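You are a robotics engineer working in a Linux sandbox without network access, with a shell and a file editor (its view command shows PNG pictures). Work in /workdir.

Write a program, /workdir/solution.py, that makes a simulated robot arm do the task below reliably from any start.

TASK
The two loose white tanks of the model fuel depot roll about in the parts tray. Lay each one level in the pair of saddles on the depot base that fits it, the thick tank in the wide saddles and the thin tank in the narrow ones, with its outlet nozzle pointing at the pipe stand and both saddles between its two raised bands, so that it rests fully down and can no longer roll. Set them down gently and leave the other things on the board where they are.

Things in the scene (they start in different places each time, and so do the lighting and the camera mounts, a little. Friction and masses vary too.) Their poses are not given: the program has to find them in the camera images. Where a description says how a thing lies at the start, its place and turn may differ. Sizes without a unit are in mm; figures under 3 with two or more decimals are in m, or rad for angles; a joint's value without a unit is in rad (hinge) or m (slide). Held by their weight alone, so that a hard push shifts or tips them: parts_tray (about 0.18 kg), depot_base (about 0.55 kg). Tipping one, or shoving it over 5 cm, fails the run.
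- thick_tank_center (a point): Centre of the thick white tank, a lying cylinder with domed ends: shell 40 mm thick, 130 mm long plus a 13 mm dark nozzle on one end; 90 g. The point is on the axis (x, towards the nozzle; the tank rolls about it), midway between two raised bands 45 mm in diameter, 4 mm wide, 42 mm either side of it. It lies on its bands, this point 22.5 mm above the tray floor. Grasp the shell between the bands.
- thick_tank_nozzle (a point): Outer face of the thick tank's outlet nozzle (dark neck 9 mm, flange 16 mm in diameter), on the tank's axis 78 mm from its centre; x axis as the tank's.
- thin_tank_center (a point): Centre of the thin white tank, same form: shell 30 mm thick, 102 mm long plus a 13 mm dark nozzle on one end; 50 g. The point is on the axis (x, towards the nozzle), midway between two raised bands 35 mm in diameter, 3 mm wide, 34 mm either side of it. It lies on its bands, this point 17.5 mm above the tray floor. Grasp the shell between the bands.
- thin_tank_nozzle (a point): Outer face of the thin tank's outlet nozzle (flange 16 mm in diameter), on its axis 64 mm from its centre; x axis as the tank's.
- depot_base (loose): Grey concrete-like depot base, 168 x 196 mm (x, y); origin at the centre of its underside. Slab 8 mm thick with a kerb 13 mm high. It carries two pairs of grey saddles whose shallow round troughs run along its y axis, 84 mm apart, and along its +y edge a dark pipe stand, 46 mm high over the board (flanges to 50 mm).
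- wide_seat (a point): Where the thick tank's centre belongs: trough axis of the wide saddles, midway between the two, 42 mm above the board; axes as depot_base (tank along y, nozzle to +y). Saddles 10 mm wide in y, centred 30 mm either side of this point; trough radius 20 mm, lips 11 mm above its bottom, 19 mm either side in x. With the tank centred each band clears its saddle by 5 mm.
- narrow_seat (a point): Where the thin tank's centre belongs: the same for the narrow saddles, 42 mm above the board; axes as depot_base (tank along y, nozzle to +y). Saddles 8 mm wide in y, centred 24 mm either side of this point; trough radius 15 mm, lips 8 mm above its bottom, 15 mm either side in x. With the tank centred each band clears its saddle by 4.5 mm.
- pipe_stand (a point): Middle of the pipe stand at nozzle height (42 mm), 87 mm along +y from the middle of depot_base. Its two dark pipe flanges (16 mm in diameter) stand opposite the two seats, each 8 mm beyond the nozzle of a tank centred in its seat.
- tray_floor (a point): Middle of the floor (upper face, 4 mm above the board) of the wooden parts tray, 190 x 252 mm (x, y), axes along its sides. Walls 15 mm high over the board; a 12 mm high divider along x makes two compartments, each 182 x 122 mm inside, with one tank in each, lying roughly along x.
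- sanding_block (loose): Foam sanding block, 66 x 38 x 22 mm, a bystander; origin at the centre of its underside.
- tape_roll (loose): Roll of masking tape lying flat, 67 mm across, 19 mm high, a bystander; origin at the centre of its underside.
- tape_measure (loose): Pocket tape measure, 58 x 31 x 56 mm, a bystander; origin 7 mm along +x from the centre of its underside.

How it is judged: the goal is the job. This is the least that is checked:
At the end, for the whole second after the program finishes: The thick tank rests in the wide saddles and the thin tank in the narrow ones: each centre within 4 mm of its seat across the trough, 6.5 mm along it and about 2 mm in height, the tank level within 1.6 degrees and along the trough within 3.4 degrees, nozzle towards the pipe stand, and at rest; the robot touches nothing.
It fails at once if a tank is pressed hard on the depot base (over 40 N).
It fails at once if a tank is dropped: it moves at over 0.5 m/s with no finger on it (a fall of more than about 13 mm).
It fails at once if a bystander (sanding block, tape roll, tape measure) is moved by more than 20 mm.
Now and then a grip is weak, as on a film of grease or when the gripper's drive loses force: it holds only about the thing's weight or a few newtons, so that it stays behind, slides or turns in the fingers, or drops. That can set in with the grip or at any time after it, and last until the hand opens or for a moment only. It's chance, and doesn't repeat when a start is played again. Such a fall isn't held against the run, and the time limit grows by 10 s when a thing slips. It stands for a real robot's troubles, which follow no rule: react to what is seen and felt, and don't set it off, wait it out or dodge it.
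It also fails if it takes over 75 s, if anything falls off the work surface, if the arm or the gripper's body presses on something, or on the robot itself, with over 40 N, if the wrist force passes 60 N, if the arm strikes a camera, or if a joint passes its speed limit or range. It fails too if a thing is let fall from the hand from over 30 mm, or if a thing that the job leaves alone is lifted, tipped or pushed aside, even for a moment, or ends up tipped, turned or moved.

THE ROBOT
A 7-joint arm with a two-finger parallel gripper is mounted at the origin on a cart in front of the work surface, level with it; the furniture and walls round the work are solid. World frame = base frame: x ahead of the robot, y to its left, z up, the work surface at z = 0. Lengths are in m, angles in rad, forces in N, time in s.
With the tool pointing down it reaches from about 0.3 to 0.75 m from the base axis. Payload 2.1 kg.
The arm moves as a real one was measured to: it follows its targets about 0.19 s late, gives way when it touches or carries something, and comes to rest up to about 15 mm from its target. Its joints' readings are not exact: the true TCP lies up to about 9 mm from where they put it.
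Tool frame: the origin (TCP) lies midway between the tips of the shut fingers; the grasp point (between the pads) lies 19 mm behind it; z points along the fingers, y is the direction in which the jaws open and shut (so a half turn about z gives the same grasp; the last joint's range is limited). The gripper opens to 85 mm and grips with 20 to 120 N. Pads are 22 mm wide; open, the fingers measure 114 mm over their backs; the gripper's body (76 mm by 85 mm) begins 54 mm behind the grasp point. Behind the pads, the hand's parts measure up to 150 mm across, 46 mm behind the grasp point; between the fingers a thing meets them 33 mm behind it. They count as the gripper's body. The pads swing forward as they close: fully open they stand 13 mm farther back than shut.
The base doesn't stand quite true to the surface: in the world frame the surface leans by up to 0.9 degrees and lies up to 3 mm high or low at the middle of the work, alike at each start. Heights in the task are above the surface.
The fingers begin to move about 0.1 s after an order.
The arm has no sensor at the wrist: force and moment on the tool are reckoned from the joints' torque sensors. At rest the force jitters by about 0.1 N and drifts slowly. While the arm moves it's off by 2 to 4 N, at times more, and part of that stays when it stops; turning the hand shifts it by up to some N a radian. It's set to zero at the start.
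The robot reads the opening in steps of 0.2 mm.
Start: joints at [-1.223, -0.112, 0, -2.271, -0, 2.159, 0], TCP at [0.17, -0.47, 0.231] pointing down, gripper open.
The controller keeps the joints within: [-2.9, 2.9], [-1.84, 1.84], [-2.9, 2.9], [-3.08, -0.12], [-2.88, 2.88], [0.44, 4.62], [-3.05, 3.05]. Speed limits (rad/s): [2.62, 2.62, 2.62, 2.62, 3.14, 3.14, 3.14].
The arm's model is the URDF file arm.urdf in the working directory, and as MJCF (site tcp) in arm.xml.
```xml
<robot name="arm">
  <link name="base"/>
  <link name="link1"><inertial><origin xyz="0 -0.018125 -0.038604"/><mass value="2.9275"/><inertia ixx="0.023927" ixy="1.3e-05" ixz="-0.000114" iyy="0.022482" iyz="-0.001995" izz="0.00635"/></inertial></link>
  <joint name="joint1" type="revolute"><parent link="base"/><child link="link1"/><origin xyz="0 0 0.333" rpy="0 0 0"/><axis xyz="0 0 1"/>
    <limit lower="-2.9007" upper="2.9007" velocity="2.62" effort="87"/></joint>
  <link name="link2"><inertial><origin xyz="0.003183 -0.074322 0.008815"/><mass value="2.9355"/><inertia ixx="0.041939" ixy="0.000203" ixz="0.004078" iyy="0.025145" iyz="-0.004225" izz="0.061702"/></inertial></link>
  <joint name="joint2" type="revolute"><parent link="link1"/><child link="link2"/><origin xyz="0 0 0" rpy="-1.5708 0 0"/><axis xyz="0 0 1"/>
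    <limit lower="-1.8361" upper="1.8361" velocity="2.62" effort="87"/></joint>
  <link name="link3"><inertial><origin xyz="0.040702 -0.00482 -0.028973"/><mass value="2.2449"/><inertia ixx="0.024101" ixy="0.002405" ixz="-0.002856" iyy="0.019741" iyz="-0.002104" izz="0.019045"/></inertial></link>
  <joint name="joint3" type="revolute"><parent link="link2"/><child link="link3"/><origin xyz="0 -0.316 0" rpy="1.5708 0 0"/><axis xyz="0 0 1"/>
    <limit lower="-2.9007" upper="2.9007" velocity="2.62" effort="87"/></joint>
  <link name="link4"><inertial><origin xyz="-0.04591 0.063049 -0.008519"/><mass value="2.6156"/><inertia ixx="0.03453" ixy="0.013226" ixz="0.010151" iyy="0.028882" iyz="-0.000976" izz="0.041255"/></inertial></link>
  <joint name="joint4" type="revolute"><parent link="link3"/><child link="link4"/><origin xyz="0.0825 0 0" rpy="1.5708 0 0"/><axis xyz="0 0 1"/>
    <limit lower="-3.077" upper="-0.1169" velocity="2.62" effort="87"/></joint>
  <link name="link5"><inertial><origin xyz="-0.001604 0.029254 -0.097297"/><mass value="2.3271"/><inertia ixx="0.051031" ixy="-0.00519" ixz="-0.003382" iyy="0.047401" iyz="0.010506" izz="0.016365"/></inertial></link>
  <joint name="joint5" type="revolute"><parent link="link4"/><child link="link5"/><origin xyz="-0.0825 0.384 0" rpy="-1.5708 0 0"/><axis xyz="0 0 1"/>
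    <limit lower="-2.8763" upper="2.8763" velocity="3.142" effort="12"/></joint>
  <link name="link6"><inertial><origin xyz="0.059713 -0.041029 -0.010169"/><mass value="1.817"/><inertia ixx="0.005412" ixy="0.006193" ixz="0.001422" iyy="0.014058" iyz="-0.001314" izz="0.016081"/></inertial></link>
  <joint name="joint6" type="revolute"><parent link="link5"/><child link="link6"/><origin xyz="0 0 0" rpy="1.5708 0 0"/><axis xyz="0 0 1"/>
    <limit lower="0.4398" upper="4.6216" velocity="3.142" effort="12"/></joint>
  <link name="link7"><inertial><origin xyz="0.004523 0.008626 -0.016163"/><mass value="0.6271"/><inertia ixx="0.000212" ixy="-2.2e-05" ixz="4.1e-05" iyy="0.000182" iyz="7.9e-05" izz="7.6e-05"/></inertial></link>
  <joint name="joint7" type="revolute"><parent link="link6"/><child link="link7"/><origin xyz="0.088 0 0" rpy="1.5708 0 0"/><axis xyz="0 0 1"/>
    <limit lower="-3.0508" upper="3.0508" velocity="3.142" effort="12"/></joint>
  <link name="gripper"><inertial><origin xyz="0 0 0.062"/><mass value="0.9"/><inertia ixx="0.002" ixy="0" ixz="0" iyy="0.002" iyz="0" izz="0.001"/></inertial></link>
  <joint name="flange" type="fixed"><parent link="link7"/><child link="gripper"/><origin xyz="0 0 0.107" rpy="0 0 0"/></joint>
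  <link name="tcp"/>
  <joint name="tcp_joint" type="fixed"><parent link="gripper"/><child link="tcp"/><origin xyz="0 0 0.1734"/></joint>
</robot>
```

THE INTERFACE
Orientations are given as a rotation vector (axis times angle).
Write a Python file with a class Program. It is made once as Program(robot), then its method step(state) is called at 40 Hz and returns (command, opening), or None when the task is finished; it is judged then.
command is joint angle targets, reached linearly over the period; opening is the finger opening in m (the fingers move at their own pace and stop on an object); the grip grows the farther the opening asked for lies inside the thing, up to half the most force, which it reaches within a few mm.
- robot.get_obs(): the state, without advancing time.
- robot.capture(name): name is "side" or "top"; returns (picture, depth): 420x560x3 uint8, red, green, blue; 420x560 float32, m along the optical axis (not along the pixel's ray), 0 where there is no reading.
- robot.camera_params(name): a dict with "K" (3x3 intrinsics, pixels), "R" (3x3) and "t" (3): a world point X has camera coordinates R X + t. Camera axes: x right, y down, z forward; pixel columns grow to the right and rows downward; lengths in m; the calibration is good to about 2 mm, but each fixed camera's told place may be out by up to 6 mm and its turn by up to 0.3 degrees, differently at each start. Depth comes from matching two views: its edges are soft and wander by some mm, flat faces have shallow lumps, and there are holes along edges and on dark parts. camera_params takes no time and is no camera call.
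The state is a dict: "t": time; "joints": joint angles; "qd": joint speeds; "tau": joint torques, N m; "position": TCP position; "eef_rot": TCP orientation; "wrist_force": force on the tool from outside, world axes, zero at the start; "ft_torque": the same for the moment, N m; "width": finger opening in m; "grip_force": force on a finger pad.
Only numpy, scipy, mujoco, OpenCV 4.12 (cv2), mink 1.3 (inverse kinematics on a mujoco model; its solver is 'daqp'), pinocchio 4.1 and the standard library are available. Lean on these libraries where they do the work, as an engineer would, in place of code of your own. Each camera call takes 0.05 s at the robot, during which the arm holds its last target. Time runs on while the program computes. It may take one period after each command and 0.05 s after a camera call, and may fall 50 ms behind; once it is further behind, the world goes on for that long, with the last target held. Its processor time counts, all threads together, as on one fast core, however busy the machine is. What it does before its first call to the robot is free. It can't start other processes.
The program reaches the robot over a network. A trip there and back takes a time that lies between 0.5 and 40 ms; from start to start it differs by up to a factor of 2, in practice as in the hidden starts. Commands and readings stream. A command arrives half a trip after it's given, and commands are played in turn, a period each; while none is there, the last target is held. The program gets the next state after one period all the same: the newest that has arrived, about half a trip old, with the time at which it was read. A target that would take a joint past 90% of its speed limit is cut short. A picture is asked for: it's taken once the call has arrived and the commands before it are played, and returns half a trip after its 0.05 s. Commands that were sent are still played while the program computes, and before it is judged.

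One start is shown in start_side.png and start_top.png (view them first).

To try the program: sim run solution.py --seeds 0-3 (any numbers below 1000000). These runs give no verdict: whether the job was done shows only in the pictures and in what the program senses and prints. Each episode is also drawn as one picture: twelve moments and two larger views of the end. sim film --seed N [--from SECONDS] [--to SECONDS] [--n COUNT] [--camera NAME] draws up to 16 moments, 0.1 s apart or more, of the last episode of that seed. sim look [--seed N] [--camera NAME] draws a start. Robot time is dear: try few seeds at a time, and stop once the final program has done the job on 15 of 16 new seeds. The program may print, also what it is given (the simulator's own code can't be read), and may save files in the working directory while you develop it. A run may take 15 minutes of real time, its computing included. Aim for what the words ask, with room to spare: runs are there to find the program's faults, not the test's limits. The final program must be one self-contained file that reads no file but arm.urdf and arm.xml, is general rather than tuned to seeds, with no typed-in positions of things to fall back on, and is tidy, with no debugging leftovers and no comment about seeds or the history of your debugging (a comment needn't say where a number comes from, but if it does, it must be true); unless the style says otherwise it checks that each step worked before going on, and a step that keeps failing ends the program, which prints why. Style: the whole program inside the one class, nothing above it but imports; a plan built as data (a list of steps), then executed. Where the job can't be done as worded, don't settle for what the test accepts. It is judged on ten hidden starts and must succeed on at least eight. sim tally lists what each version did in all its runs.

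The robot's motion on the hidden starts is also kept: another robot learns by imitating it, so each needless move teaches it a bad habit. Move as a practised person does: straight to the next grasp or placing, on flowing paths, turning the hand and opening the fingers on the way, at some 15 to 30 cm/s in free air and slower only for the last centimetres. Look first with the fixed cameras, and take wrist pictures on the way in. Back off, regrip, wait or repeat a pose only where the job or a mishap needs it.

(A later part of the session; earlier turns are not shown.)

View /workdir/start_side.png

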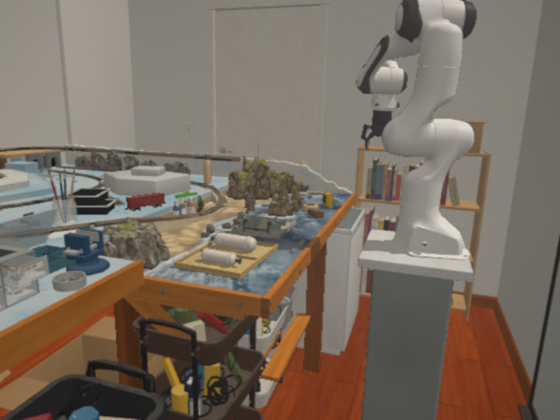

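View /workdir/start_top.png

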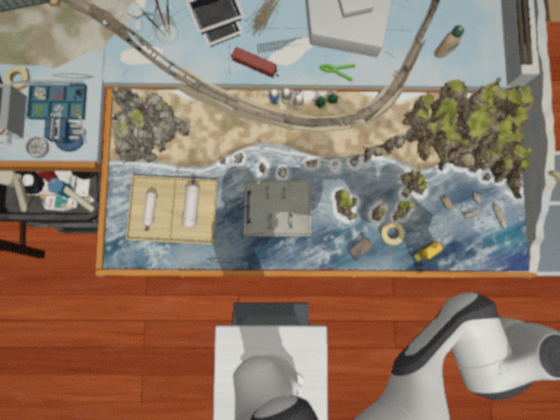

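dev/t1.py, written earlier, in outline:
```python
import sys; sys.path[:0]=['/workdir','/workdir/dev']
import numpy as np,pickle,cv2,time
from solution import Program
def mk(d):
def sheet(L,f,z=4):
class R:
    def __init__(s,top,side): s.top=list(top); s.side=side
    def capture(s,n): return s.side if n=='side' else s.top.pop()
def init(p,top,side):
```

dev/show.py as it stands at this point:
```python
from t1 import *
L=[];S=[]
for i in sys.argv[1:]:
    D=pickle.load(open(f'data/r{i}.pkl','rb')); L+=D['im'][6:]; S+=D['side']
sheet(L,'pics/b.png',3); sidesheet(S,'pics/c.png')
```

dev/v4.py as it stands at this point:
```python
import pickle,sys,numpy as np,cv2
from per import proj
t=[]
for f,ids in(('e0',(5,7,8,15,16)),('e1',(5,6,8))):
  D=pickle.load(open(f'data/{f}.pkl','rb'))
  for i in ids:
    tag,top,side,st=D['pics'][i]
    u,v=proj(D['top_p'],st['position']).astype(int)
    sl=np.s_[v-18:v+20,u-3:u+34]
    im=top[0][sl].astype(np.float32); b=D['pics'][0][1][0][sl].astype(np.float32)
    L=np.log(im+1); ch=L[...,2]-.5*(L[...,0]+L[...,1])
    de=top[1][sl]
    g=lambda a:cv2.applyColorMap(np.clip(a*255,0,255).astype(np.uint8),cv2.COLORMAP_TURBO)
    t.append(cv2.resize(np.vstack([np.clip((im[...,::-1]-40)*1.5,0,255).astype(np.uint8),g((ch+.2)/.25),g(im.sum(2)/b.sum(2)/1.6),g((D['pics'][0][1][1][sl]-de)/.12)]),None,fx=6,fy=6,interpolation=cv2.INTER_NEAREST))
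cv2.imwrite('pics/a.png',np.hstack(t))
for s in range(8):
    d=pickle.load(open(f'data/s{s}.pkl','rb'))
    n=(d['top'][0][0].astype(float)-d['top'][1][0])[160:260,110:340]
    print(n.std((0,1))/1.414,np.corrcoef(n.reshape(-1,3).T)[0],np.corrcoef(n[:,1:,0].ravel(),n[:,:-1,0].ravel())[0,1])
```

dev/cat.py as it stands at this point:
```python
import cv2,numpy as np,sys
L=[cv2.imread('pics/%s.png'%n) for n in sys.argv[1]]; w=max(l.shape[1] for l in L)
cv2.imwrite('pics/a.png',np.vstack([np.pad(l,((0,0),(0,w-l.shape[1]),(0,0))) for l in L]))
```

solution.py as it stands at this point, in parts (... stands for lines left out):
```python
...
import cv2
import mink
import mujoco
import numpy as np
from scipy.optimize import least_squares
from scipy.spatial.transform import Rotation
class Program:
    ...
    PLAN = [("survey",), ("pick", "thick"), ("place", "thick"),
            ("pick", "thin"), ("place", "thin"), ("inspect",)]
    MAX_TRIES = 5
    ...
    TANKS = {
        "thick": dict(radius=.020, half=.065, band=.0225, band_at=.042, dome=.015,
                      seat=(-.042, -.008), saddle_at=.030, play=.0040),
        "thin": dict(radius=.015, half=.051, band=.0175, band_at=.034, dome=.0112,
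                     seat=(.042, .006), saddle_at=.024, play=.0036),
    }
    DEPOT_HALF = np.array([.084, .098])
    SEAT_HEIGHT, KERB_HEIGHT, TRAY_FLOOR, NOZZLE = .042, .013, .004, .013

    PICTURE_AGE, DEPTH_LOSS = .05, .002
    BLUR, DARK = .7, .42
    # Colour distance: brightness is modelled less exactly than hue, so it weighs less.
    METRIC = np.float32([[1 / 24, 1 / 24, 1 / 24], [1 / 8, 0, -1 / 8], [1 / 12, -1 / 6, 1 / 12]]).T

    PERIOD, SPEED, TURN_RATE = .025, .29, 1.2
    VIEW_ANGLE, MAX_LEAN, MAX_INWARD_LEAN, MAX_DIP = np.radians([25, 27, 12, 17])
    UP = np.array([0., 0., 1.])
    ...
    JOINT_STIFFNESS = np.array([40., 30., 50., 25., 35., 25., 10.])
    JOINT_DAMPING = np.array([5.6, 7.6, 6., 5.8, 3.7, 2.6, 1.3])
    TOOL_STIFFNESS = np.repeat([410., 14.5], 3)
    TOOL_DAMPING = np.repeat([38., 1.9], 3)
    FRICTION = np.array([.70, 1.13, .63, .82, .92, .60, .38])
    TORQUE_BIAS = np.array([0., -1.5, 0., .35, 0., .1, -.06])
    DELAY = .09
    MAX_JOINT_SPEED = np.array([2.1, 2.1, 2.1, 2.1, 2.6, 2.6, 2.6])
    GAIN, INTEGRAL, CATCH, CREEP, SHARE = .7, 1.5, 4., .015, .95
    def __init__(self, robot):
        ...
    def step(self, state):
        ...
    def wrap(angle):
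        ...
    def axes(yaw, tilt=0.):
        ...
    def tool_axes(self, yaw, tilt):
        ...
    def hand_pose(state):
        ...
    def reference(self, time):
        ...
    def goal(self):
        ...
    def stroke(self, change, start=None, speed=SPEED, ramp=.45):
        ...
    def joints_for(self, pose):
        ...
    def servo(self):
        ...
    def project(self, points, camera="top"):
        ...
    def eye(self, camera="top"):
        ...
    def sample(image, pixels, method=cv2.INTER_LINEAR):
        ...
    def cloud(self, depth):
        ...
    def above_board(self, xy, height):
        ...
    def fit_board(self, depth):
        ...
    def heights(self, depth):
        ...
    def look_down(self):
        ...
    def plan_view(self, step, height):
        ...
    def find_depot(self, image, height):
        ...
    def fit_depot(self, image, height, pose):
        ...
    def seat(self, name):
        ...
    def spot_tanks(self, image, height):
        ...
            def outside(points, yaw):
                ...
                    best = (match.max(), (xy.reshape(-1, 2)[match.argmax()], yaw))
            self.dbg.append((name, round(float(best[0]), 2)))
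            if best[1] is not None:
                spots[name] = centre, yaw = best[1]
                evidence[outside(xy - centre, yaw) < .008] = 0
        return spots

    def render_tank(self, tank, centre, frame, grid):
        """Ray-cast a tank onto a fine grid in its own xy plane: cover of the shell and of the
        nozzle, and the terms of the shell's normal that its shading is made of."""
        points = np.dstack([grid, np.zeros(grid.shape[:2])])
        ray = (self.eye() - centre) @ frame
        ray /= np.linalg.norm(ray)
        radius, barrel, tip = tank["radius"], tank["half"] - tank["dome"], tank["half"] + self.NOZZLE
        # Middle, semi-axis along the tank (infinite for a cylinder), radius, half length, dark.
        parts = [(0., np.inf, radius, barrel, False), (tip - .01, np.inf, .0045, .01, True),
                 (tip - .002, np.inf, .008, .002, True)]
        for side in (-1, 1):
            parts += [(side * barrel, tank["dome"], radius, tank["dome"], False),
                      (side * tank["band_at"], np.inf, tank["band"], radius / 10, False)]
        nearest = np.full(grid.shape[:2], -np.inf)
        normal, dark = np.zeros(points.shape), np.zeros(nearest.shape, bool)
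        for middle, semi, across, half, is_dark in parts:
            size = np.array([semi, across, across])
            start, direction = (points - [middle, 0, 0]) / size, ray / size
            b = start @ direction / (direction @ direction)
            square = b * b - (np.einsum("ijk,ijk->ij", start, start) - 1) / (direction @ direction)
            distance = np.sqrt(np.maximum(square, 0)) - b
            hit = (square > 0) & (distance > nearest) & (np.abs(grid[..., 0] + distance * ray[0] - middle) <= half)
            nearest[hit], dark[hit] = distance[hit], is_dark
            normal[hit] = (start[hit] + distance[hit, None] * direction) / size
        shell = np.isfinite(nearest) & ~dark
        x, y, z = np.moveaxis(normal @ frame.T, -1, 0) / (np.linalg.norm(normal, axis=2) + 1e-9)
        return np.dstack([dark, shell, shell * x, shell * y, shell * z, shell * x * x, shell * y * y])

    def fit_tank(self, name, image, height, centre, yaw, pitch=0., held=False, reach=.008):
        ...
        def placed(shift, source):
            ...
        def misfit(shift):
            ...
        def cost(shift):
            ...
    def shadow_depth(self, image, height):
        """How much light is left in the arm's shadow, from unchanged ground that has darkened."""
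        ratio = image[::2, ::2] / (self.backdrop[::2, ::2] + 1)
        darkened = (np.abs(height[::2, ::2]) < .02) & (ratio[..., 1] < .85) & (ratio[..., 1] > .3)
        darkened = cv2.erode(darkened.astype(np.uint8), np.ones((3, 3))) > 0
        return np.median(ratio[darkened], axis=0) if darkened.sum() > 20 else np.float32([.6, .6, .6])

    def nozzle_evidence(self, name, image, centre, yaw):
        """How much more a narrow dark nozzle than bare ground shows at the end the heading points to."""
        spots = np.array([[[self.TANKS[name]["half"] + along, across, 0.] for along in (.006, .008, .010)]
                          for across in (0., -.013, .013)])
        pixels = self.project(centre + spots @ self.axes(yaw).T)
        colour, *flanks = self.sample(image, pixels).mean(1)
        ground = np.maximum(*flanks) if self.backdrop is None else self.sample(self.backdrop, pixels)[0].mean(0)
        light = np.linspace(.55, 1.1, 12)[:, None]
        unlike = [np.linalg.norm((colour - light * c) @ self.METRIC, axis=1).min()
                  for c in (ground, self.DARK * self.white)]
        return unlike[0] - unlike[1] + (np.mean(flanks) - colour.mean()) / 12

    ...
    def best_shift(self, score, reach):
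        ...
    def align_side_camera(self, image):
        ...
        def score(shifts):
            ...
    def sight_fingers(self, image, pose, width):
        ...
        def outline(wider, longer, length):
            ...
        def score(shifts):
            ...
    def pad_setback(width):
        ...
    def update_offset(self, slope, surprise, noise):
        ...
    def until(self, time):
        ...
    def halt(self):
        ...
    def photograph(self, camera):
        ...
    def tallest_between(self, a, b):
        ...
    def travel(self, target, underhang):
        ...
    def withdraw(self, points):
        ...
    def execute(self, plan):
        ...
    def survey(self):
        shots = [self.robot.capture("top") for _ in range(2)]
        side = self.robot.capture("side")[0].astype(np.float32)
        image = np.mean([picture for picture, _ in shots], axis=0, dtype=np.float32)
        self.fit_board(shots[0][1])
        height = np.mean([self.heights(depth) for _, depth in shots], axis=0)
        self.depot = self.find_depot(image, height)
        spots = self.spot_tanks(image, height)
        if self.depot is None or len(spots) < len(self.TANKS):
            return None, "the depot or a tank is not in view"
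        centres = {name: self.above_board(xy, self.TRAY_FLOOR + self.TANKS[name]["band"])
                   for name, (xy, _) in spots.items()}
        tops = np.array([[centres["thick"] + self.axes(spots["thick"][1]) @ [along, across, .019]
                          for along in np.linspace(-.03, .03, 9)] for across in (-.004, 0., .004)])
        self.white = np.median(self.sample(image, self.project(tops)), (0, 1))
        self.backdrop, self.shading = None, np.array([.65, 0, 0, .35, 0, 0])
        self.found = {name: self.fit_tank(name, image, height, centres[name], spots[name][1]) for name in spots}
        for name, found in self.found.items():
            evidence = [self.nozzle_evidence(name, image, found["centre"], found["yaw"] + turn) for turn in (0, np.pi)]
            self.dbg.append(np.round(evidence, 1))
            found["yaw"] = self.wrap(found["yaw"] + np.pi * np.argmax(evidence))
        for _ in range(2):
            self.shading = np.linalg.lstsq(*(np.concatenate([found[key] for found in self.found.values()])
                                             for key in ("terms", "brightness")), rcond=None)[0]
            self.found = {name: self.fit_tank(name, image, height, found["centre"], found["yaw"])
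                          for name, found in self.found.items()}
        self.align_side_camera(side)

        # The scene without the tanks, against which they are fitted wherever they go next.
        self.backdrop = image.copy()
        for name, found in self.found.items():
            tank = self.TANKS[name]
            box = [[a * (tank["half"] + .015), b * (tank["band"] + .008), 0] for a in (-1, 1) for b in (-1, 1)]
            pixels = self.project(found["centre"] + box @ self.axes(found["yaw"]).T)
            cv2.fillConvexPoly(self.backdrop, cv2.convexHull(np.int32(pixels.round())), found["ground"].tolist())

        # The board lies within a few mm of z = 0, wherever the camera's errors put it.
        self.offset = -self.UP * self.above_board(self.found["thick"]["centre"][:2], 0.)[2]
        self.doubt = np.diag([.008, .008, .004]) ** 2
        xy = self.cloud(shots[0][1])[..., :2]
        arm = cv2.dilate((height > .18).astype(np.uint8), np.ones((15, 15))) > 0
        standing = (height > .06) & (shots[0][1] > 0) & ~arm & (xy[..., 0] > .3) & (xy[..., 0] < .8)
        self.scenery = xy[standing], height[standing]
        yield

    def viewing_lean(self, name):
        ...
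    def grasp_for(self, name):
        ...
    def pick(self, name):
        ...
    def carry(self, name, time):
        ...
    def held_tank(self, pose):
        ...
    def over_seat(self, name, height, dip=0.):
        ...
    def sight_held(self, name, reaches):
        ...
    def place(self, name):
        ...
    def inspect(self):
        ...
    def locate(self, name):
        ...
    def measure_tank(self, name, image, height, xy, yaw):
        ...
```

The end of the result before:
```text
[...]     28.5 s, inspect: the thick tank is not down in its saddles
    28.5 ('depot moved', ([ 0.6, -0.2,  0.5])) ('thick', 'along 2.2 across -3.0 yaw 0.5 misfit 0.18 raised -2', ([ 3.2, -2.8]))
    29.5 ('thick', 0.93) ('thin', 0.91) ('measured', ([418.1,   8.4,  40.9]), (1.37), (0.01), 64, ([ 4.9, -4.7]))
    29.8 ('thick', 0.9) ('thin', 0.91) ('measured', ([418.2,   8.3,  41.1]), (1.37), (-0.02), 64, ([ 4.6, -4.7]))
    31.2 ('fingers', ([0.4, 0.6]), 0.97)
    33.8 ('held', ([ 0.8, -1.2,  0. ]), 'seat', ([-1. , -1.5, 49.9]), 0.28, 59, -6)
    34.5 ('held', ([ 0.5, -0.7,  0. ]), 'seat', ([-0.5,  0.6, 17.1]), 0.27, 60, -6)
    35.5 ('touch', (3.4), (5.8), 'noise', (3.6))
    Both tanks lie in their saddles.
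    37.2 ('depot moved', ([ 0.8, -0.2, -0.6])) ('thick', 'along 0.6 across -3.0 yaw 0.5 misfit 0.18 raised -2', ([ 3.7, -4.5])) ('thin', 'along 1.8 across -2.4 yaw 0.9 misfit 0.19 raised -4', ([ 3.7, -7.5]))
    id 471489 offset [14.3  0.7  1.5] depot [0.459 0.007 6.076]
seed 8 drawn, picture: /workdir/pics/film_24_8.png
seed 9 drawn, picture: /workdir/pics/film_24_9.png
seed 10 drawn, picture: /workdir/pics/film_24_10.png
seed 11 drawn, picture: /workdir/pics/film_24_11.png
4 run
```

```bash
cd /workdir; cat > dev/rec2.py <<'E'
import pickle,sys
for i,s in(('475472',4),('461160',5)):
    u=pickle._Unpickler(open(f'data/r{i}.pkl','rb'))
    try: u.load()
    except Exception as e: pass
    log=[v for v in u.memo.values() if isinstance(v,list) and len(v)>1000][0]
    pics=[v for v in u.memo.values() if isinstance(v,tuple) and len(v)==4 and isinstance(v[0],str) and isinstance(v[3],dict)]
    d=pickle.load(open(f'data/s{s}.pkl','rb'))
    pickle.dump(dict(log=log,pics=pics,top_p=d['top_p'],side_p=d['side_p']),open(f'data/r{i}.pkl','wb')); print(len(log),[(p[0],round(p[2]['t'],1)) for p in pics])
E
python dev/rec2.py; cat > dev/v6.py <<'E'
import pickle,sys,numpy as np,cv2
from t1 import *
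t=[]
for i in sys.argv[1:]:
  D=pickle.load(open(f'data/r{i}.pkl','rb')); p=mk(D); init(p,[x[1] for x in D['pics'][:2]],D['pics'][2][1]); print(p.white,p.shading)
  u,v=p.project(p.above_board(p.depot[:2],.04)).astype(int)
  for n,x,a,b in [p for p in D['pics'] if p[0]=='top'][1:7]:
    t.append(cv2.resize(x[0][v-36:v+36,u-36:u+44,::-1],None,fx=4,fy=4,interpolation=cv2.INTER_CUBIC))
cv2.imwrite('pics/a.png',np.vstack([np.hstack(t[i:i+6]) for i in range(0,len(t),6)]))
E
sed -i 's/self.backdrop, self.shading/self.backdrop, self.shading/' solution.py; python dev/v6.py 475472 461160 455840 471489 462806
```

View /workdir/pics/a.png

View /workdir/pics/film_24_8.png

```text
1670 [('top', 0.0), ('top', 0.1), ('side', 0.1), ('side', 3.1), ('top', 6.8), ('top', 7.4), ('side', 11.2), ('top', 14.6), ('top', 15.3), ('top', 18.4), ('top', 19.5), ('top', 19.8), ('top', 20.0), ('top', 20.3), ('top', 20.6), ('top', 20.9), ('top', 21.2), ('side', 22.7), ('top', 25.3), ('top', 25.9), ('top', 28.7), ('top', 29.8), ('top', 30.1), ('side', 33.0), ('top', 36.5), ('top', 36.8), ('top', 37.2), ('top', 37.5), ('top', 37.8), ('top', 38.0)]
1836 [('top', 0.0), ('top', 0.1), ('side', 0.1), ('side', 3.5), ('top', 7.2), ('top', 7.8), ('side', 11.5), ('top', 15.0), ('top', 15.3), ('side', 16.6), ('top', 20.1), ('top', 20.7), ('top', 23.9), ('top', 25.6), ('top', 25.9), ('side', 27.2), ('top', 29.8), ('top', 30.4), ('top', 32.9), ('top', 33.9), ('top', 34.2), ('top', 34.5), ('top', 34.8), ('top', 35.1), ('side', 36.4), ('top', 39.0), ('top', 39.7), ('top', 42.2), ('top', 43.2), ('top', 43.5)]
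[('thick', 0.95), ('thin', 0.9), array([-13.2,   5.7]), array([  4.7, -13.4])] [-2.6  1.2] 0.7
[200.3 203.9 208.1] [0.1 0.  0.  0.9 0.4 0.4]
[('thick', 0.96), ('thin', 0.92), array([-13. ,   5.5]), array([  7.6, -13.3])] [ 0.2 -3.4] 0.55
[198.5 202.8 210.3] [ 0.2 -0.  -0.1  0.8  0.4  0.4]
[('thick', 0.95), ('thin', 0.86), array([ -1.7, -11.5]), array([-13.6,   0.6])] [ 0.  -0.2] 0.54
[219.8 220.3 215.2] [0.3 0.  0.1 0.7 0.2 0.1]
[('thick', 0.99), ('thin', 0.96), array([ 4.9, -8.4]), array([-11.7,   4.2])] [0. 0.] 0.55
[209.3 206.1 195.1] [ 0.6  0.1  0.1  0.4  0.  -0.1]
[('thick', 0.94), ('thin', 0.9), array([ 7.1, -8. ]), array([-13.5,   9.8])] [-0.2  0. ] 0.55
[203.8 205.1 205.9] [ 0.4  0.1 -0.   0.6  0.1  0.1]
```

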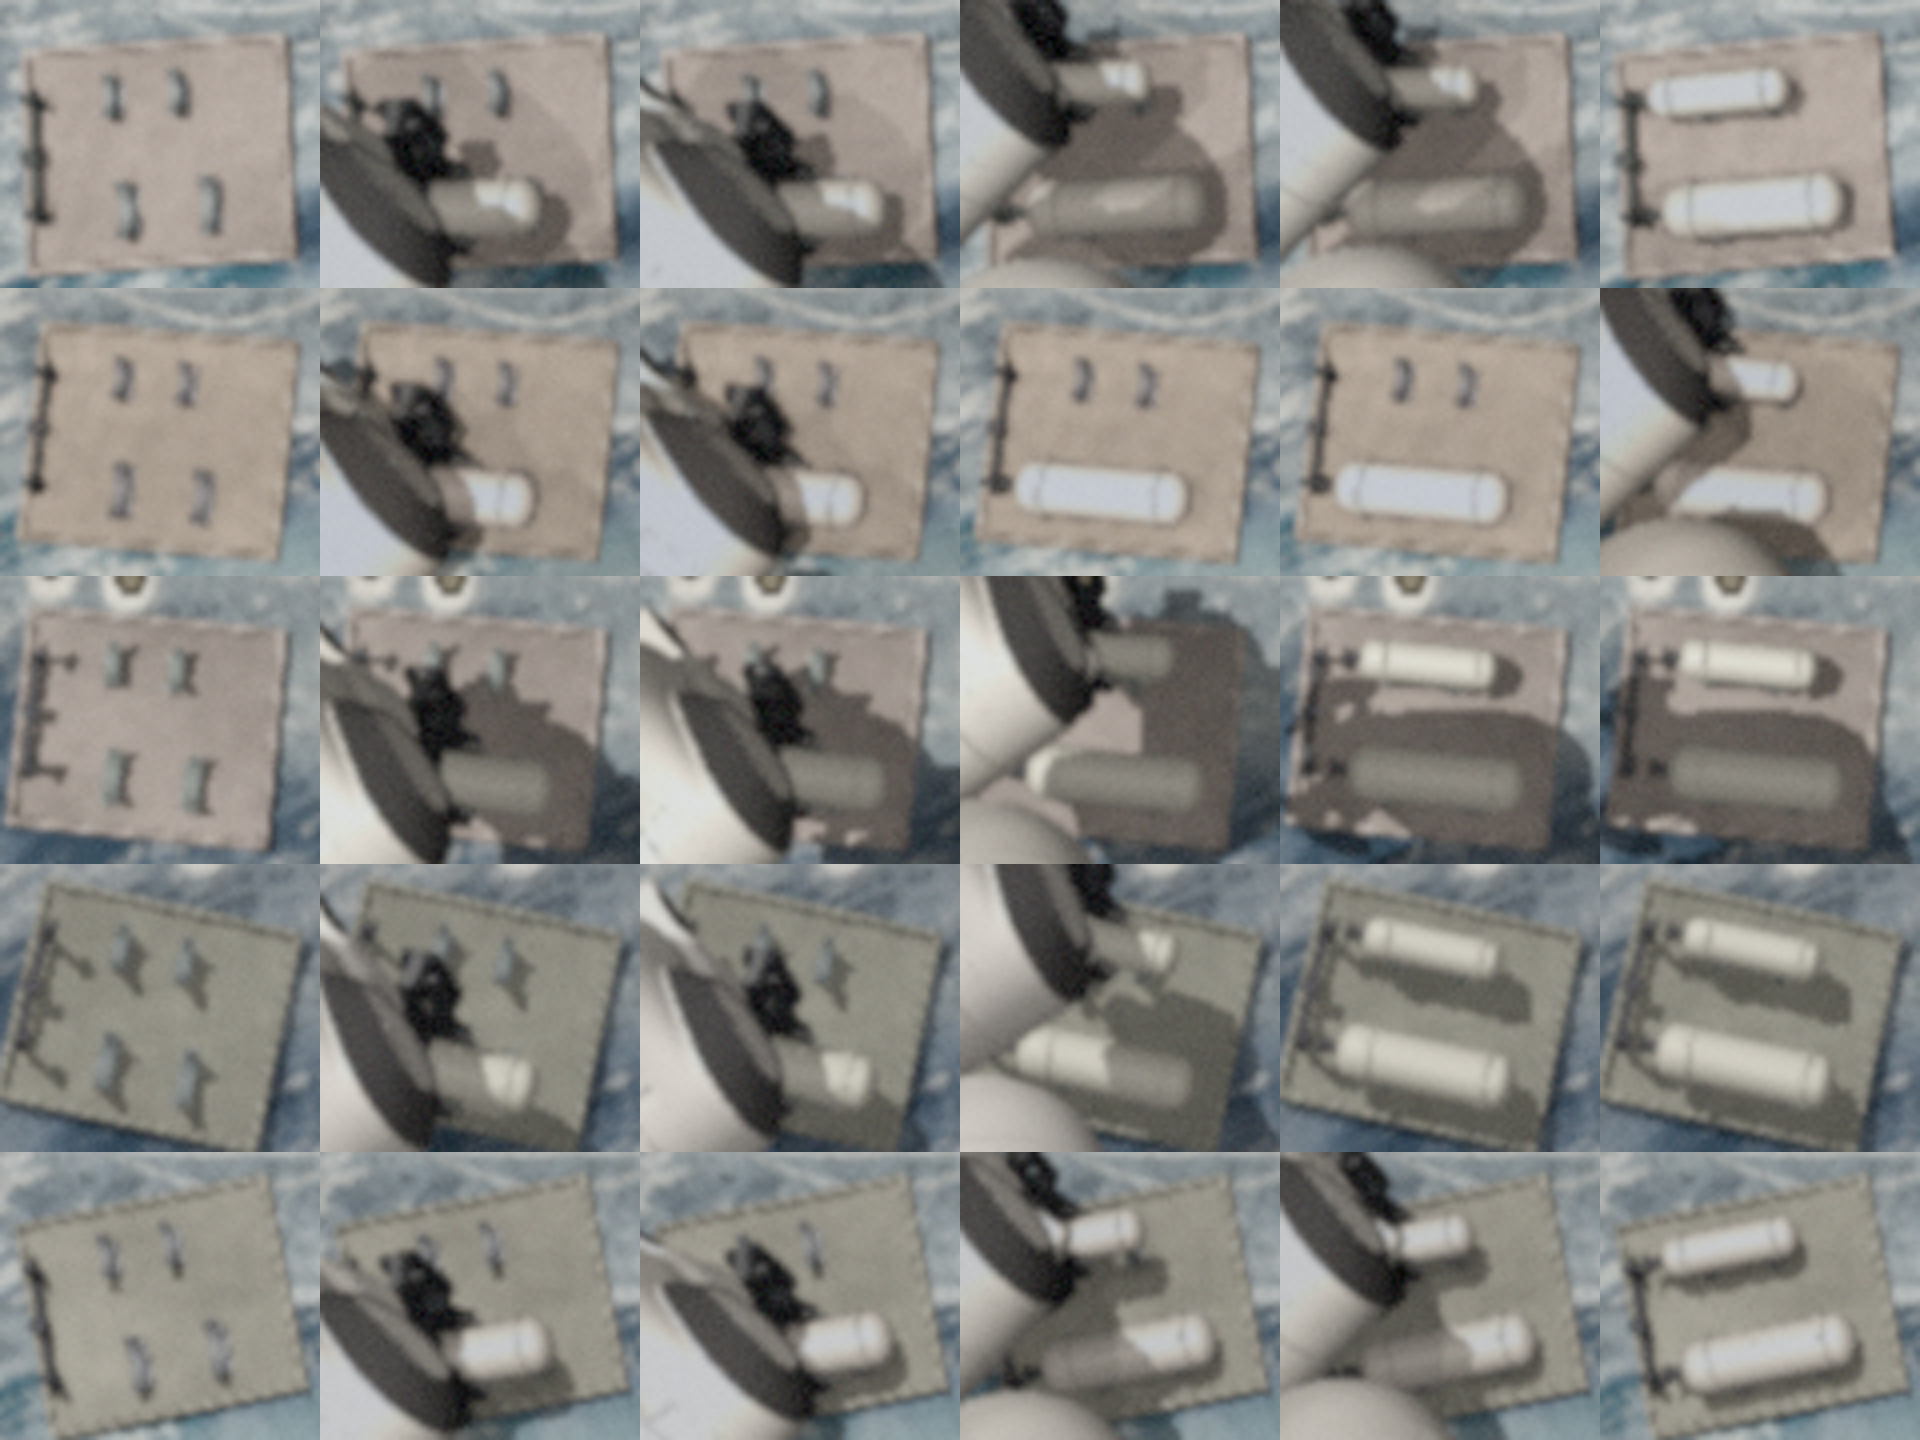

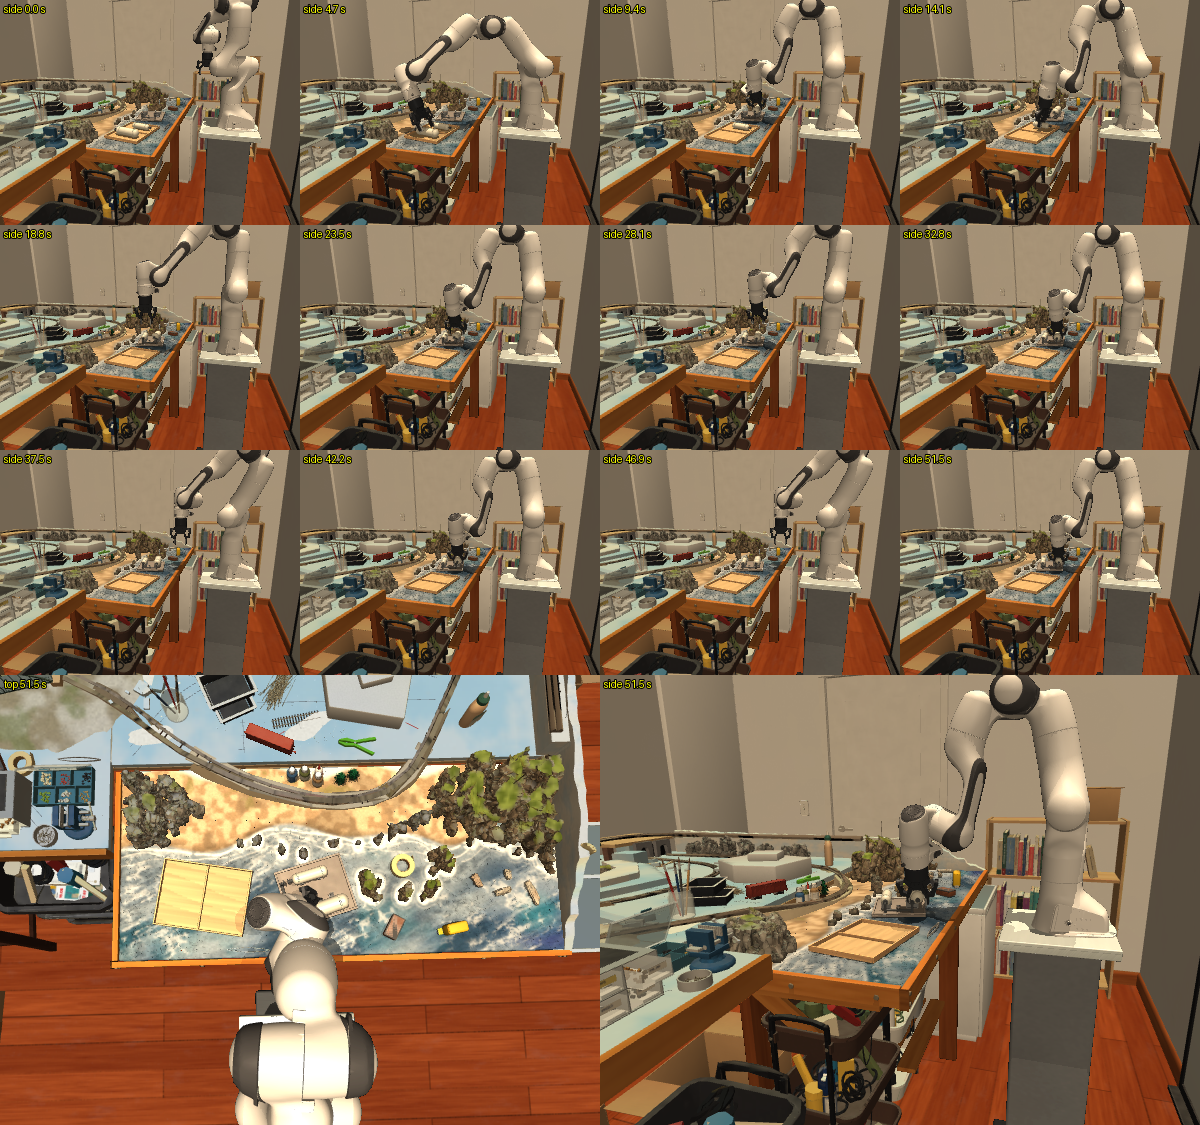

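```bash
cd /workdir; cp solution.py dev/sol_v1.py; python - <<'E'
s=open('solution.py').read()
a=s.index("    def render_tank("); b=s.index("    def nozzle_evidence(")
s=s[:a]+'''    def outline(self, name, centre, yaw, pitch=0., camera="top"):
        """Pixels round a tank's shell as a camera sees it, and the outward direction at each."""
        tank = self.TANKS[name]
        turn, rise = (a.ravel() for a in np.meshgrid(np.linspace(0, 2 * np.pi, 48), np.linspace(0, np.pi / 2, 12)))
        dome = np.c_[tank["half"] - .75 * tank["radius"] * (1 - np.sin(rise)),
                     tank["radius"] * np.cos(rise) * np.cos(turn), tank["radius"] * np.cos(rise) * np.sin(turn)]
        pixels = self.project(centre + np.r_[dome, -dome] @ self.axes(yaw, -pitch).T, camera)
        hull = cv2.convexHull(pixels.astype(np.float32))[:, 0]
        hull = np.r_[hull, hull[:1]]
        way = np.r_[0, np.cumsum(np.linalg.norm(np.diff(hull, axis=0), axis=1))]
        points = np.array([np.interp(np.arange(0, way[-1], .7), way, c) for c in hull.T]).T
        normals = (np.roll(points, -1, 0) - np.roll(points, 1, 0))[:, ::-1] * [1, -1]
        return points, normals / np.linalg.norm(normals, axis=1, keepdims=True)

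    @staticmethod
    def search(score, start, *spans):
        """The best of a grid of changes to `start`, and its score. `score` takes rows of candidates."""
        trials = start + np.stack(np.meshgrid(*spans), -1).reshape(-1, len(spans))
        scores = score(trials)
        return trials[scores.argmax()], scores.max()

    def fit_tank(self, name, image, height, centre, yaw, pitch=0., held=False, reach=.008):
        """Fit a tank to the top picture: roughly by depth, then by the edge round its white shell.

        Of a held tank only the tail end shows, and its heading is known. Returns the pose, the
        share of the outline along which an edge was found, and the length of outline in view.
        """
        tank, frame = self.TANKS[name], self.axes(yaw, -pitch)
        points, normals = self.outline(name, centre, yaw, pitch)
        middle = self.project(centre)
        slope = (self.project(centre + 1e-3 * np.eye(3)[:2]) - middle) / 1e-3
        axis = frame[:2, 0] @ slope
        scale, axis = np.linalg.norm(slope[0]), axis / np.linalg.norm(axis)
        if held:
            tail = (points - middle) @ axis < -.012 * scale
            points, normals = points[tail], normals[tail]
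        sweep = (points - middle)[:, ::-1] * [1, -1]
        top = centre[2] - self.above_board(centre[:2], 0.)[2] + tank["band"]
        hidden = height > top + abs(np.sin(pitch)) * tank["half"] + .04
        clear = 1 - cv2.dilate(hidden.astype(np.float32), np.ones((5, 5)))
        raised = np.clip((height - np.float32(.005 + top / 2)) / .01, -1, 1) * clear
        blue = np.log(image[..., 2] + 10)

        def placed(trials):
            """Outline pixels for rows of (x shift, y shift, turn, inset)."""
            return (points + (trials[:, :2] @ slope)[:, None] + trials[:, 2, None, None] * sweep
                    - trials[:, 3, None, None] * scale * normals)

        def step_down(values, at, gap):
            return self.sample(values, at - gap * normals) - self.sample(values, at + gap * normals)

        def by_depth(trials):
            at = placed(trials)
            return (step_down(raised, at, 1.5) + step_down(raised, at, 3.)) @ weights / 4

        def edges(trials):
            at = placed(trials)
            drop = step_down(blue, at, .6) / .12
            return np.where(drop > 0, np.sqrt(np.abs(drop) + .1) - np.sqrt(.1), .1 * drop), self.sample(clear, at)

        def by_edges(trials):
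            strength, visible = edges(trials)
            return (strength * visible) @ weights + self.DEPTH_WEIGHT * by_depth(trials)

        # The ends fix the tank along its axis, so they weigh more than the long sides.
        weights = 1 + 2 * np.abs(normals @ axis)
        weights /= weights.sum()
        turns = np.zeros(1) if held else np.linspace(-1, 1, 5)
        wide, near, fine = np.arange(-reach, reach + .001, .002), np.linspace(-1, 1, 9), np.linspace(-1, 1, 5)
        rough = self.search(by_depth, np.zeros(4), wide, wide, [0.], [0.])[0]
        best = self.search(by_edges, rough, .008 * near, .008 * near, .08 * turns, [.001])[0]
        # Shading darkens the rim, so the edge shows a little inside the outline.
        for size in (.002, .0006):
            best = self.search(by_edges, best, size * fine, size * fine, 15 * size * turns, size * np.linspace(-.5, .5, 3))[0]
        strength, visible = (a[0] for a in edges(best[None]))
        self.dbgim.append((image, placed(best[None] * [1, 1, 1, 0])[0], visible, strength))
        return dict(centre=centre + np.r_[best[:2], 0.], yaw=self.wrap(yaw + best[2]), pitch=pitch, rough=(rough - best)[:2], inset=best[3],
                    depth=by_depth(best[None])[0],
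                    edged=(weights * visible) @ (strength > .3) / (weights @ visible + 1e-9), showing=weights @ visible)

'''+s[b:]
s=s.replace("    BLUR, DARK = .7, .42","    DARK, DEPTH_WEIGHT = .42, .3")
open('solution.py','w').write(s)
E
cat > dev/t3.py <<'E'
from t1 import *
import glob
from scipy.spatial.transform import Rotation as Ro
def draw(L,f,n=12):
    T=[]
    for (im,pts,vis,st),tag in L:
        c=pts.mean(0)-[26,13]; z=4
        a=cv2.warpAffine(im,np.array([[1/z,0,c[0]],[0,1/z,c[1]]]),(52*z,26*z),flags=cv2.INTER_CUBIC|cv2.WARP_INVERSE_MAP)
        a=np.ascontiguousarray(np.clip((a-30)*1.3,0,255).astype(np.uint8)[...,::-1])
        for q,v,s in list(zip(pts,vis,st))[::2]:
            x,y=((q-c)*z).round().astype(int)
            if 0<=x<52*z and 0<=y<26*z: a[y,x]=(255,0,0) if v<.5 else (0,160,0) if s>.3 else (0,0,255)
        cv2.putText(a,tag,(2,10),0,.35,(0,255,255)); T.append(a)
    n=9
    while len(T)%n: T.append(T[0]*0)
    cv2.imwrite(f,np.vstack([np.hstack(T[i:i+n]) for i in range(0,len(T),n)]))
if __name__=='__main__':
  L=[];E=[]
  for f in sorted(glob.glob('data/r*.pkl')):
    D=pickle.load(open(f,'rb')); p=mk(D); im,de=D['pics'][0][1]; p.fit_board(de); p.depot=p.find_depot(im.astype(np.float32),p.heights(de)); lg=D['log']
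    oz=-p.above_board(np.array([.48,.15]),0.)[2]; pend={}
    for n,x,a,b in D['pics'][2:]:
        if n!='top' or a['t']>24: continue
        im=x[0].astype(np.float32); H=p.heights(x[1])
        if a['grip_force']>5:
            name='thick' if a['width']>.034 else 'thin'; seat,yaw=p.seat(name)
            rel=next(l for l in lg if l['t']>a['t'] and l['op']>.04); gr=[l for l in lg if l['t']<a['t'] and l['grip_force']<5][-1]
            R=Ro.from_rotvec(a['eef_rot']); R1=Ro.from_rotvec(rel['eef_rot']); hold=[0,0,-.011]
            d=a['position']+R.apply(hold)-rel['position']-R1.apply(hold); ax=(R*R1.inv()).apply(p.axes(yaw)[:,0])
            t0=time.time(); r=p.fit_tank(name,im,H,seat+[0,0,d[2]],yaw,np.arcsin(ax[2]),True,.028); t0=time.time()-t0
            e=(r['centre']-d-seat)@p.axes(yaw)*1000; pend.setdefault(name,[]).append(e[:2]); tag='held'
            print(f[6:12],'%.1f'%a['t'],name,'held ->',e[:2],'rough',r['rough']*1000,'inset %.1f edged %.2f show %.2f depth %.2f t %.3f'%(r['inset']*1000,r['edged'],r['showing'],r['depth'],t0)); L.append((p.dbgim[-1],f[6:12]+' %.0f'%a['t']))
        elif len(pend)==2:
            dp=p.fit_depot(im,H,p.depot)
            for name in pend:
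                seat,yaw=p.seat(name); r=p.fit_tank(name,im,H,seat,yaw); e=(r['centre']-seat)@p.axes(yaw)*1000
                print(f[6:12],'%.1f'%a['t'],name,'  FINAL',e[:2],'rough',r['rough']*1000,'inset %.1f edged %.2f show %.2f depth %.2f yaw %.1f'%(r['inset']*1000,r['edged'],r['showing'],r['depth'],np.degrees(r['yaw']-yaw))); L.append((p.dbgim[-1],'final'))
                E+=[h-e[:2] for h in pend[name]]
            break
  E=np.array(E); print('held - final: median',np.median(E,0),'mad',np.median(abs(E-np.median(E,0)),0),np.sort(E[:,0]))
  draw(L,'pics/a.png')
E
OMP_NUM_THREADS=1 python dev/t3.py
```

View /workdir/pics/a.png

```text
438331 7.2 thick held -> [1.8 1.5] rough [ 3. -0.] inset 0.0 edged 1.00 show 1.00 depth 0.93 t 0.005
438331 7.8 thick held -> [1.6 0.8] rough [4.7 1.6] inset 1.3 edged 1.00 show 1.00 depth 0.76 t 0.004
438331 14.8 thin held -> [ 2.4 -0.1] rough [ 0.7 -1. ] inset 0.7 edged 1.00 show 1.00 depth 0.92 t 0.003
438331 15.4 thin held -> [ 3.1 -0.7] rough [4.7 3.3] inset 0.7 edged 1.00 show 1.00 depth 0.64 t 0.003
438331 18.4 thick   FINAL [0.7 0.2] rough [2.3 1.3] inset 2.0 edged 1.00 show 1.00 depth 0.84 yaw -0.6
438331 18.4 thin   FINAL [ 2.1 -1.2] rough [-0.7  1.7] inset 1.3 edged 1.00 show 1.00 depth 0.78 yaw 0.3
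448725 7.4 thick held -> [ 1.7 -0.7] rough [ 2.3 -3.7] inset 1.3 edged 1.00 show 1.00 depth 0.76 t 0.004
448725 8.0 thick held -> [ 1.7 -0.4] rough [ 3.3 -0.6] inset 1.7 edged 1.00 show 1.00 depth 0.81 t 0.004
448725 14.9 thin held -> [-42.5  34.2] rough [10.6 10.6] inset -0.3 edged 0.00 show 0.00 depth 0.00 t 0.003
448725 15.5 thin held -> [-42.4  34.3] rough [10.6 10.6] inset -0.3 edged 0.00 show 0.00 depth 0.00 t 0.003
448725 18.1 thick   FINAL [ 1.5 -1.5] rough [0.4 0.6] inset 2.0 edged 1.00 show 1.00 depth 0.79 yaw 1.1
448725 18.1 thin   FINAL [ 3.6 -2. ] rough [ 3.7 -1.4] inset 1.3 edged 1.00 show 1.00 depth 0.73 yaw 0.3
449083 7.4 thick held -> [ 2.3 -0.2] rough [-1.7 -2.7] inset 2.3 edged 1.00 show 1.00 depth 0.77 t 0.005
449083 8.0 thick held -> [ 1.6 -0.6] rough [ 1.3 -2.7] inset 2.3 edged 1.00 show 0.98 depth 0.77 t 0.004
449083 14.4 thin held -> [-40.9  36.9] rough [10.6 10.6] inset -0.3 edged 0.00 show 0.00 depth 0.00 t 0.004
449083 15.0 thin held -> [-40.8  36.7] rough [10.6 10.6] inset -0.3 edged 0.00 show 0.00 depth 0.00 t 0.003
449083 17.7 thick   FINAL [ 0.7 -1. ] rough [3.  1.3] inset 2.3 edged 1.00 show 1.00 depth 0.80 yaw 0.3
449083 17.7 thin   FINAL [ 2.1 -1.6] rough [0.3 2. ] inset 2.3 edged 1.00 show 1.00 depth 0.82 yaw -0.3
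452071 7.7 thick held -> [ 2.8 -1. ] rough [ 2.  -0.4] inset 2.3 edged 1.00 show 1.00 depth 0.92 t 0.004
452071 8.4 thick held -> [ 2.4 -1.3] rough [1.7 0.6] inset 2.3 edged 1.00 show 1.00 depth 0.92 t 0.004
452071 15.4 thin held -> [4.2 0.3] rough [ 0.7 -2.6] inset 0.7 edged 1.00 show 1.00 depth 0.84 t 0.004
452071 19.1 thick   FINAL [ 1.2 -1.5] rough [-1.4  4.7] inset 2.3 edged 1.00 show 1.00 depth 0.80 yaw 0.5
452071 19.1 thin   FINAL [ 1.9 -1.1] rough [-1.  4.] inset 2.3 edged 1.00 show 1.00 depth 0.78 yaw -1.1
454850 7.0 thick held -> [ 1.8 -0.6] rough [-1.  0.] inset 1.3 edged 1.00 show 0.98 depth 0.96 t 0.006
454850 7.6 thick held -> [ 1.2 -1.1] rough [0. 0.] inset 2.3 edged 1.00 show 0.92 depth 0.86 t 0.005
454850 14.7 thin held -> [ 2.7 -0.8] rough [6.  0.3] inset 0.3 edged 1.00 show 1.00 depth 0.71 t 0.004
454850 15.4 thin held -> [ 2.5 -0.9] rough [6.3 5. ] inset 1.0 edged 1.00 show 1.00 depth 0.76 t 0.004
454850 18.4 thick   FINAL [2.3 0.4] rough [ 0.  -2.3] inset 1.7 edged 1.00 show 1.00 depth 0.83 yaw 0.0
454850 18.4 thin   FINAL [ 2.6 -0.9] rough [2.7 5.6] inset 1.0 edged 1.00 show 1.00 depth 0.68 yaw -0.3
455840 7.7 thick held -> [-3.5 -2.7] rough [ 0.  -1.7] inset 1.7 edged 1.00 show 1.00 depth 0.89 t 0.005
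455840 8.3 thick held -> [-2.7 -1.9] rough [-2.7  1.7] inset 2.0 edged 1.00 show 0.99 depth 0.89 t 0.005
455840 15.1 thin held -> [-1.2 -0.7] rough [-1.   2.3] inset 0.7 edged 1.00 show 1.00 depth 0.93 t 0.004
455840 18.8 thick   FINAL [-1.2 -1.2] rough [-1.  -0.7] inset 1.3 edged 1.00 show 1.00 depth 0.84 yaw -1.2
455840 18.8 thin   FINAL [-2.1 -1.6] rough [0.7 0.3] inset 1.3 edged 1.00 show 1.00 depth 0.79 yaw -0.3
461160 7.2 thick held -> [9.5 0.8] rough [ 0.  -1.3] inset 2.0 edged 1.00 show 0.98 depth 0.81 t 0.005
461160 7.8 thick held -> [9.  1.1] rough [ 0.6 -1. ] inset 2.3 edged 1.00 show 0.95 depth 0.82 t 0.005
461160 20.1 thin held -> [2.4 2.7] rough [ 1.7 -2.7] inset 2.0 edged 1.00 show 1.00 depth 0.74 t 0.005
461160 20.7 thin held -> [2.7 2.4] rough [-1.  -3.3] inset 1.7 edged 1.00 show 1.00 depth 0.77 t 0.005
461160 23.9 thick   FINAL [9.3 0.6] rough [-0.3 -3.3] inset 2.3 edged 1.00 show 1.00 depth 0.80 yaw 0.3
461160 23.9 thin   FINAL [2.3 0.5] rough [ 0.3 -0.3] inset 1.7 edged 1.00 show 1.00 depth 0.81 yaw -1.1
462806 6.9 thick held -> [3.8 0. ] rough [ 2.  -2.4] inset 1.0 edged 1.00 show 1.00 depth 0.83 t 0.005
462806 7.5 thick held -> [ 3.5 -0.1] rough [ 2.  -0.4] inset 1.0 edged 1.00 show 1.00 depth 0.86 t 0.004
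462806 14.5 thin held -> [ 4.2 -1.8] rough [-1.3  1.6] inset 1.0 edged 1.00 show 0.97 depth 0.88 t 0.005
462806 15.2 thin held -> [ 4.  -0.6] rough [-0.7  2.6] inset 1.3 edged 1.00 show 0.98 depth 0.87 t 0.004
462806 18.2 thick   FINAL [ 1.2 -0.6] rough [1.7 0.7] inset 2.3 edged 1.00 show 1.00 depth 0.83 yaw 0.0
462806 18.2 thin   FINAL [ 2.3 -0.5] rough [0.  3.6] inset 1.7 edged 1.00 show 1.00 depth 0.77 yaw -1.1
471483 7.9 thick held -> [0.5 0.3] rough [0.3 3.4] inset 0.7 edged 1.00 show 1.00 depth 0.92 t 0.005
471483 8.6 thick held -> [0.8 0.7] rough [0.  3.3] inset 0.7 edged 1.00 show 1.00 depth 0.90 t 0.004
471483 15.3 thin held -> [1.9 0.4] rough [2.7 1. ] inset 0.0 edged 1.00 show 1.00 depth 0.89 t 0.004
471483 15.9 thin held -> [ 1.  -0.3] rough [ 2.7 -0.3] inset 0.7 edged 1.00 show 1.00 depth 0.84 t 0.004
471483 18.6 thick   FINAL [ 3.  -1.4] rough [-2.  -2.6] inset 2.3 edged 1.00 show 0.68 depth 0.54 yaw -0.5
471483 18.6 thin   FINAL [ 2.  -1.6] rough [0.  0.4] inset 1.0 edged 1.00 show 1.00 depth 0.91 yaw -1.4
471489 7.4 thick held -> [ 4.6 -0.7] rough [-2.4 -4. ] inset 2.3 edged 0.98 show 1.00 depth 0.76 t 0.006
471489 8.1 thick held -> [ 4.3 -0.7] rough [-0.3 -2.6] inset 2.3 edged 0.98 show 0.98 depth 0.76 t 0.005
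471489 15.2 thin held -> [ 3.7 -1.7] rough [-2.7  2.6] inset 2.3 edged 0.95 show 1.00 depth 0.87 t 0.004
471489 18.9 thick   FINAL [ 4.3 -2.5] rough [-1.3  0.3] inset 2.0 edged 1.00 show 1.00 depth 0.89 yaw -0.3
471489 18.9 thin   FINAL [ 2.6 -2.8] rough [-1.3 -2. ] inset 2.0 edged 1.00 show 1.00 depth 0.84 yaw -0.3
475472 6.8 thick held -> [2.7 1. ] rough [-0.3 -3. ] inset 1.3 edged 1.00 show 1.00 depth 0.79 t 0.005
475472 7.4 thick held -> [3.6 0.8] rough [ 0.7 -0.4] inset 1.0 edged 1.00 show 0.98 depth 0.82 t 0.005
475472 14.6 thin held -> [16.2 -0.7] rough [ 0.7 -3.6] inset 0.7 edged 1.00 show 1.00 depth 0.83 t 0.004
475472 15.3 thin held -> [14.6 -0.5] rough [-1.3 -2.4] inset 1.3 edged 1.00 show 1.00 depth 0.85 t 0.004
475472 18.4 thick   FINAL [ 5.  -0.9] rough [-0.7  3. ] inset 2.3 edged 1.00 show 1.00 depth 0.84 yaw 0.0
475472 18.4 thin   FINAL [12.7 -0.5] rough [ 2.  -4.7] inset 2.0 edged 1.00 show 1.00 depth 0.81 yaw 0.6
held - final: median [0.2 0.8] mad [1.1 0.8] [-46.1 -46.  -43.  -42.8  -2.5  -2.4  -2.3  -2.2  -1.6  -1.4  -1.   -1.   -0.4  -0.3  -0.1  -0.1  -0.    0.1   0.1   0.1   0.2   0.2   0.3   0.3   0.5   0.8   0.8   0.9   1.    1.1   1.1   1.2   1.5
   1.6   1.7   1.8   1.9   2.3   2.3   2.6   3.5]
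```

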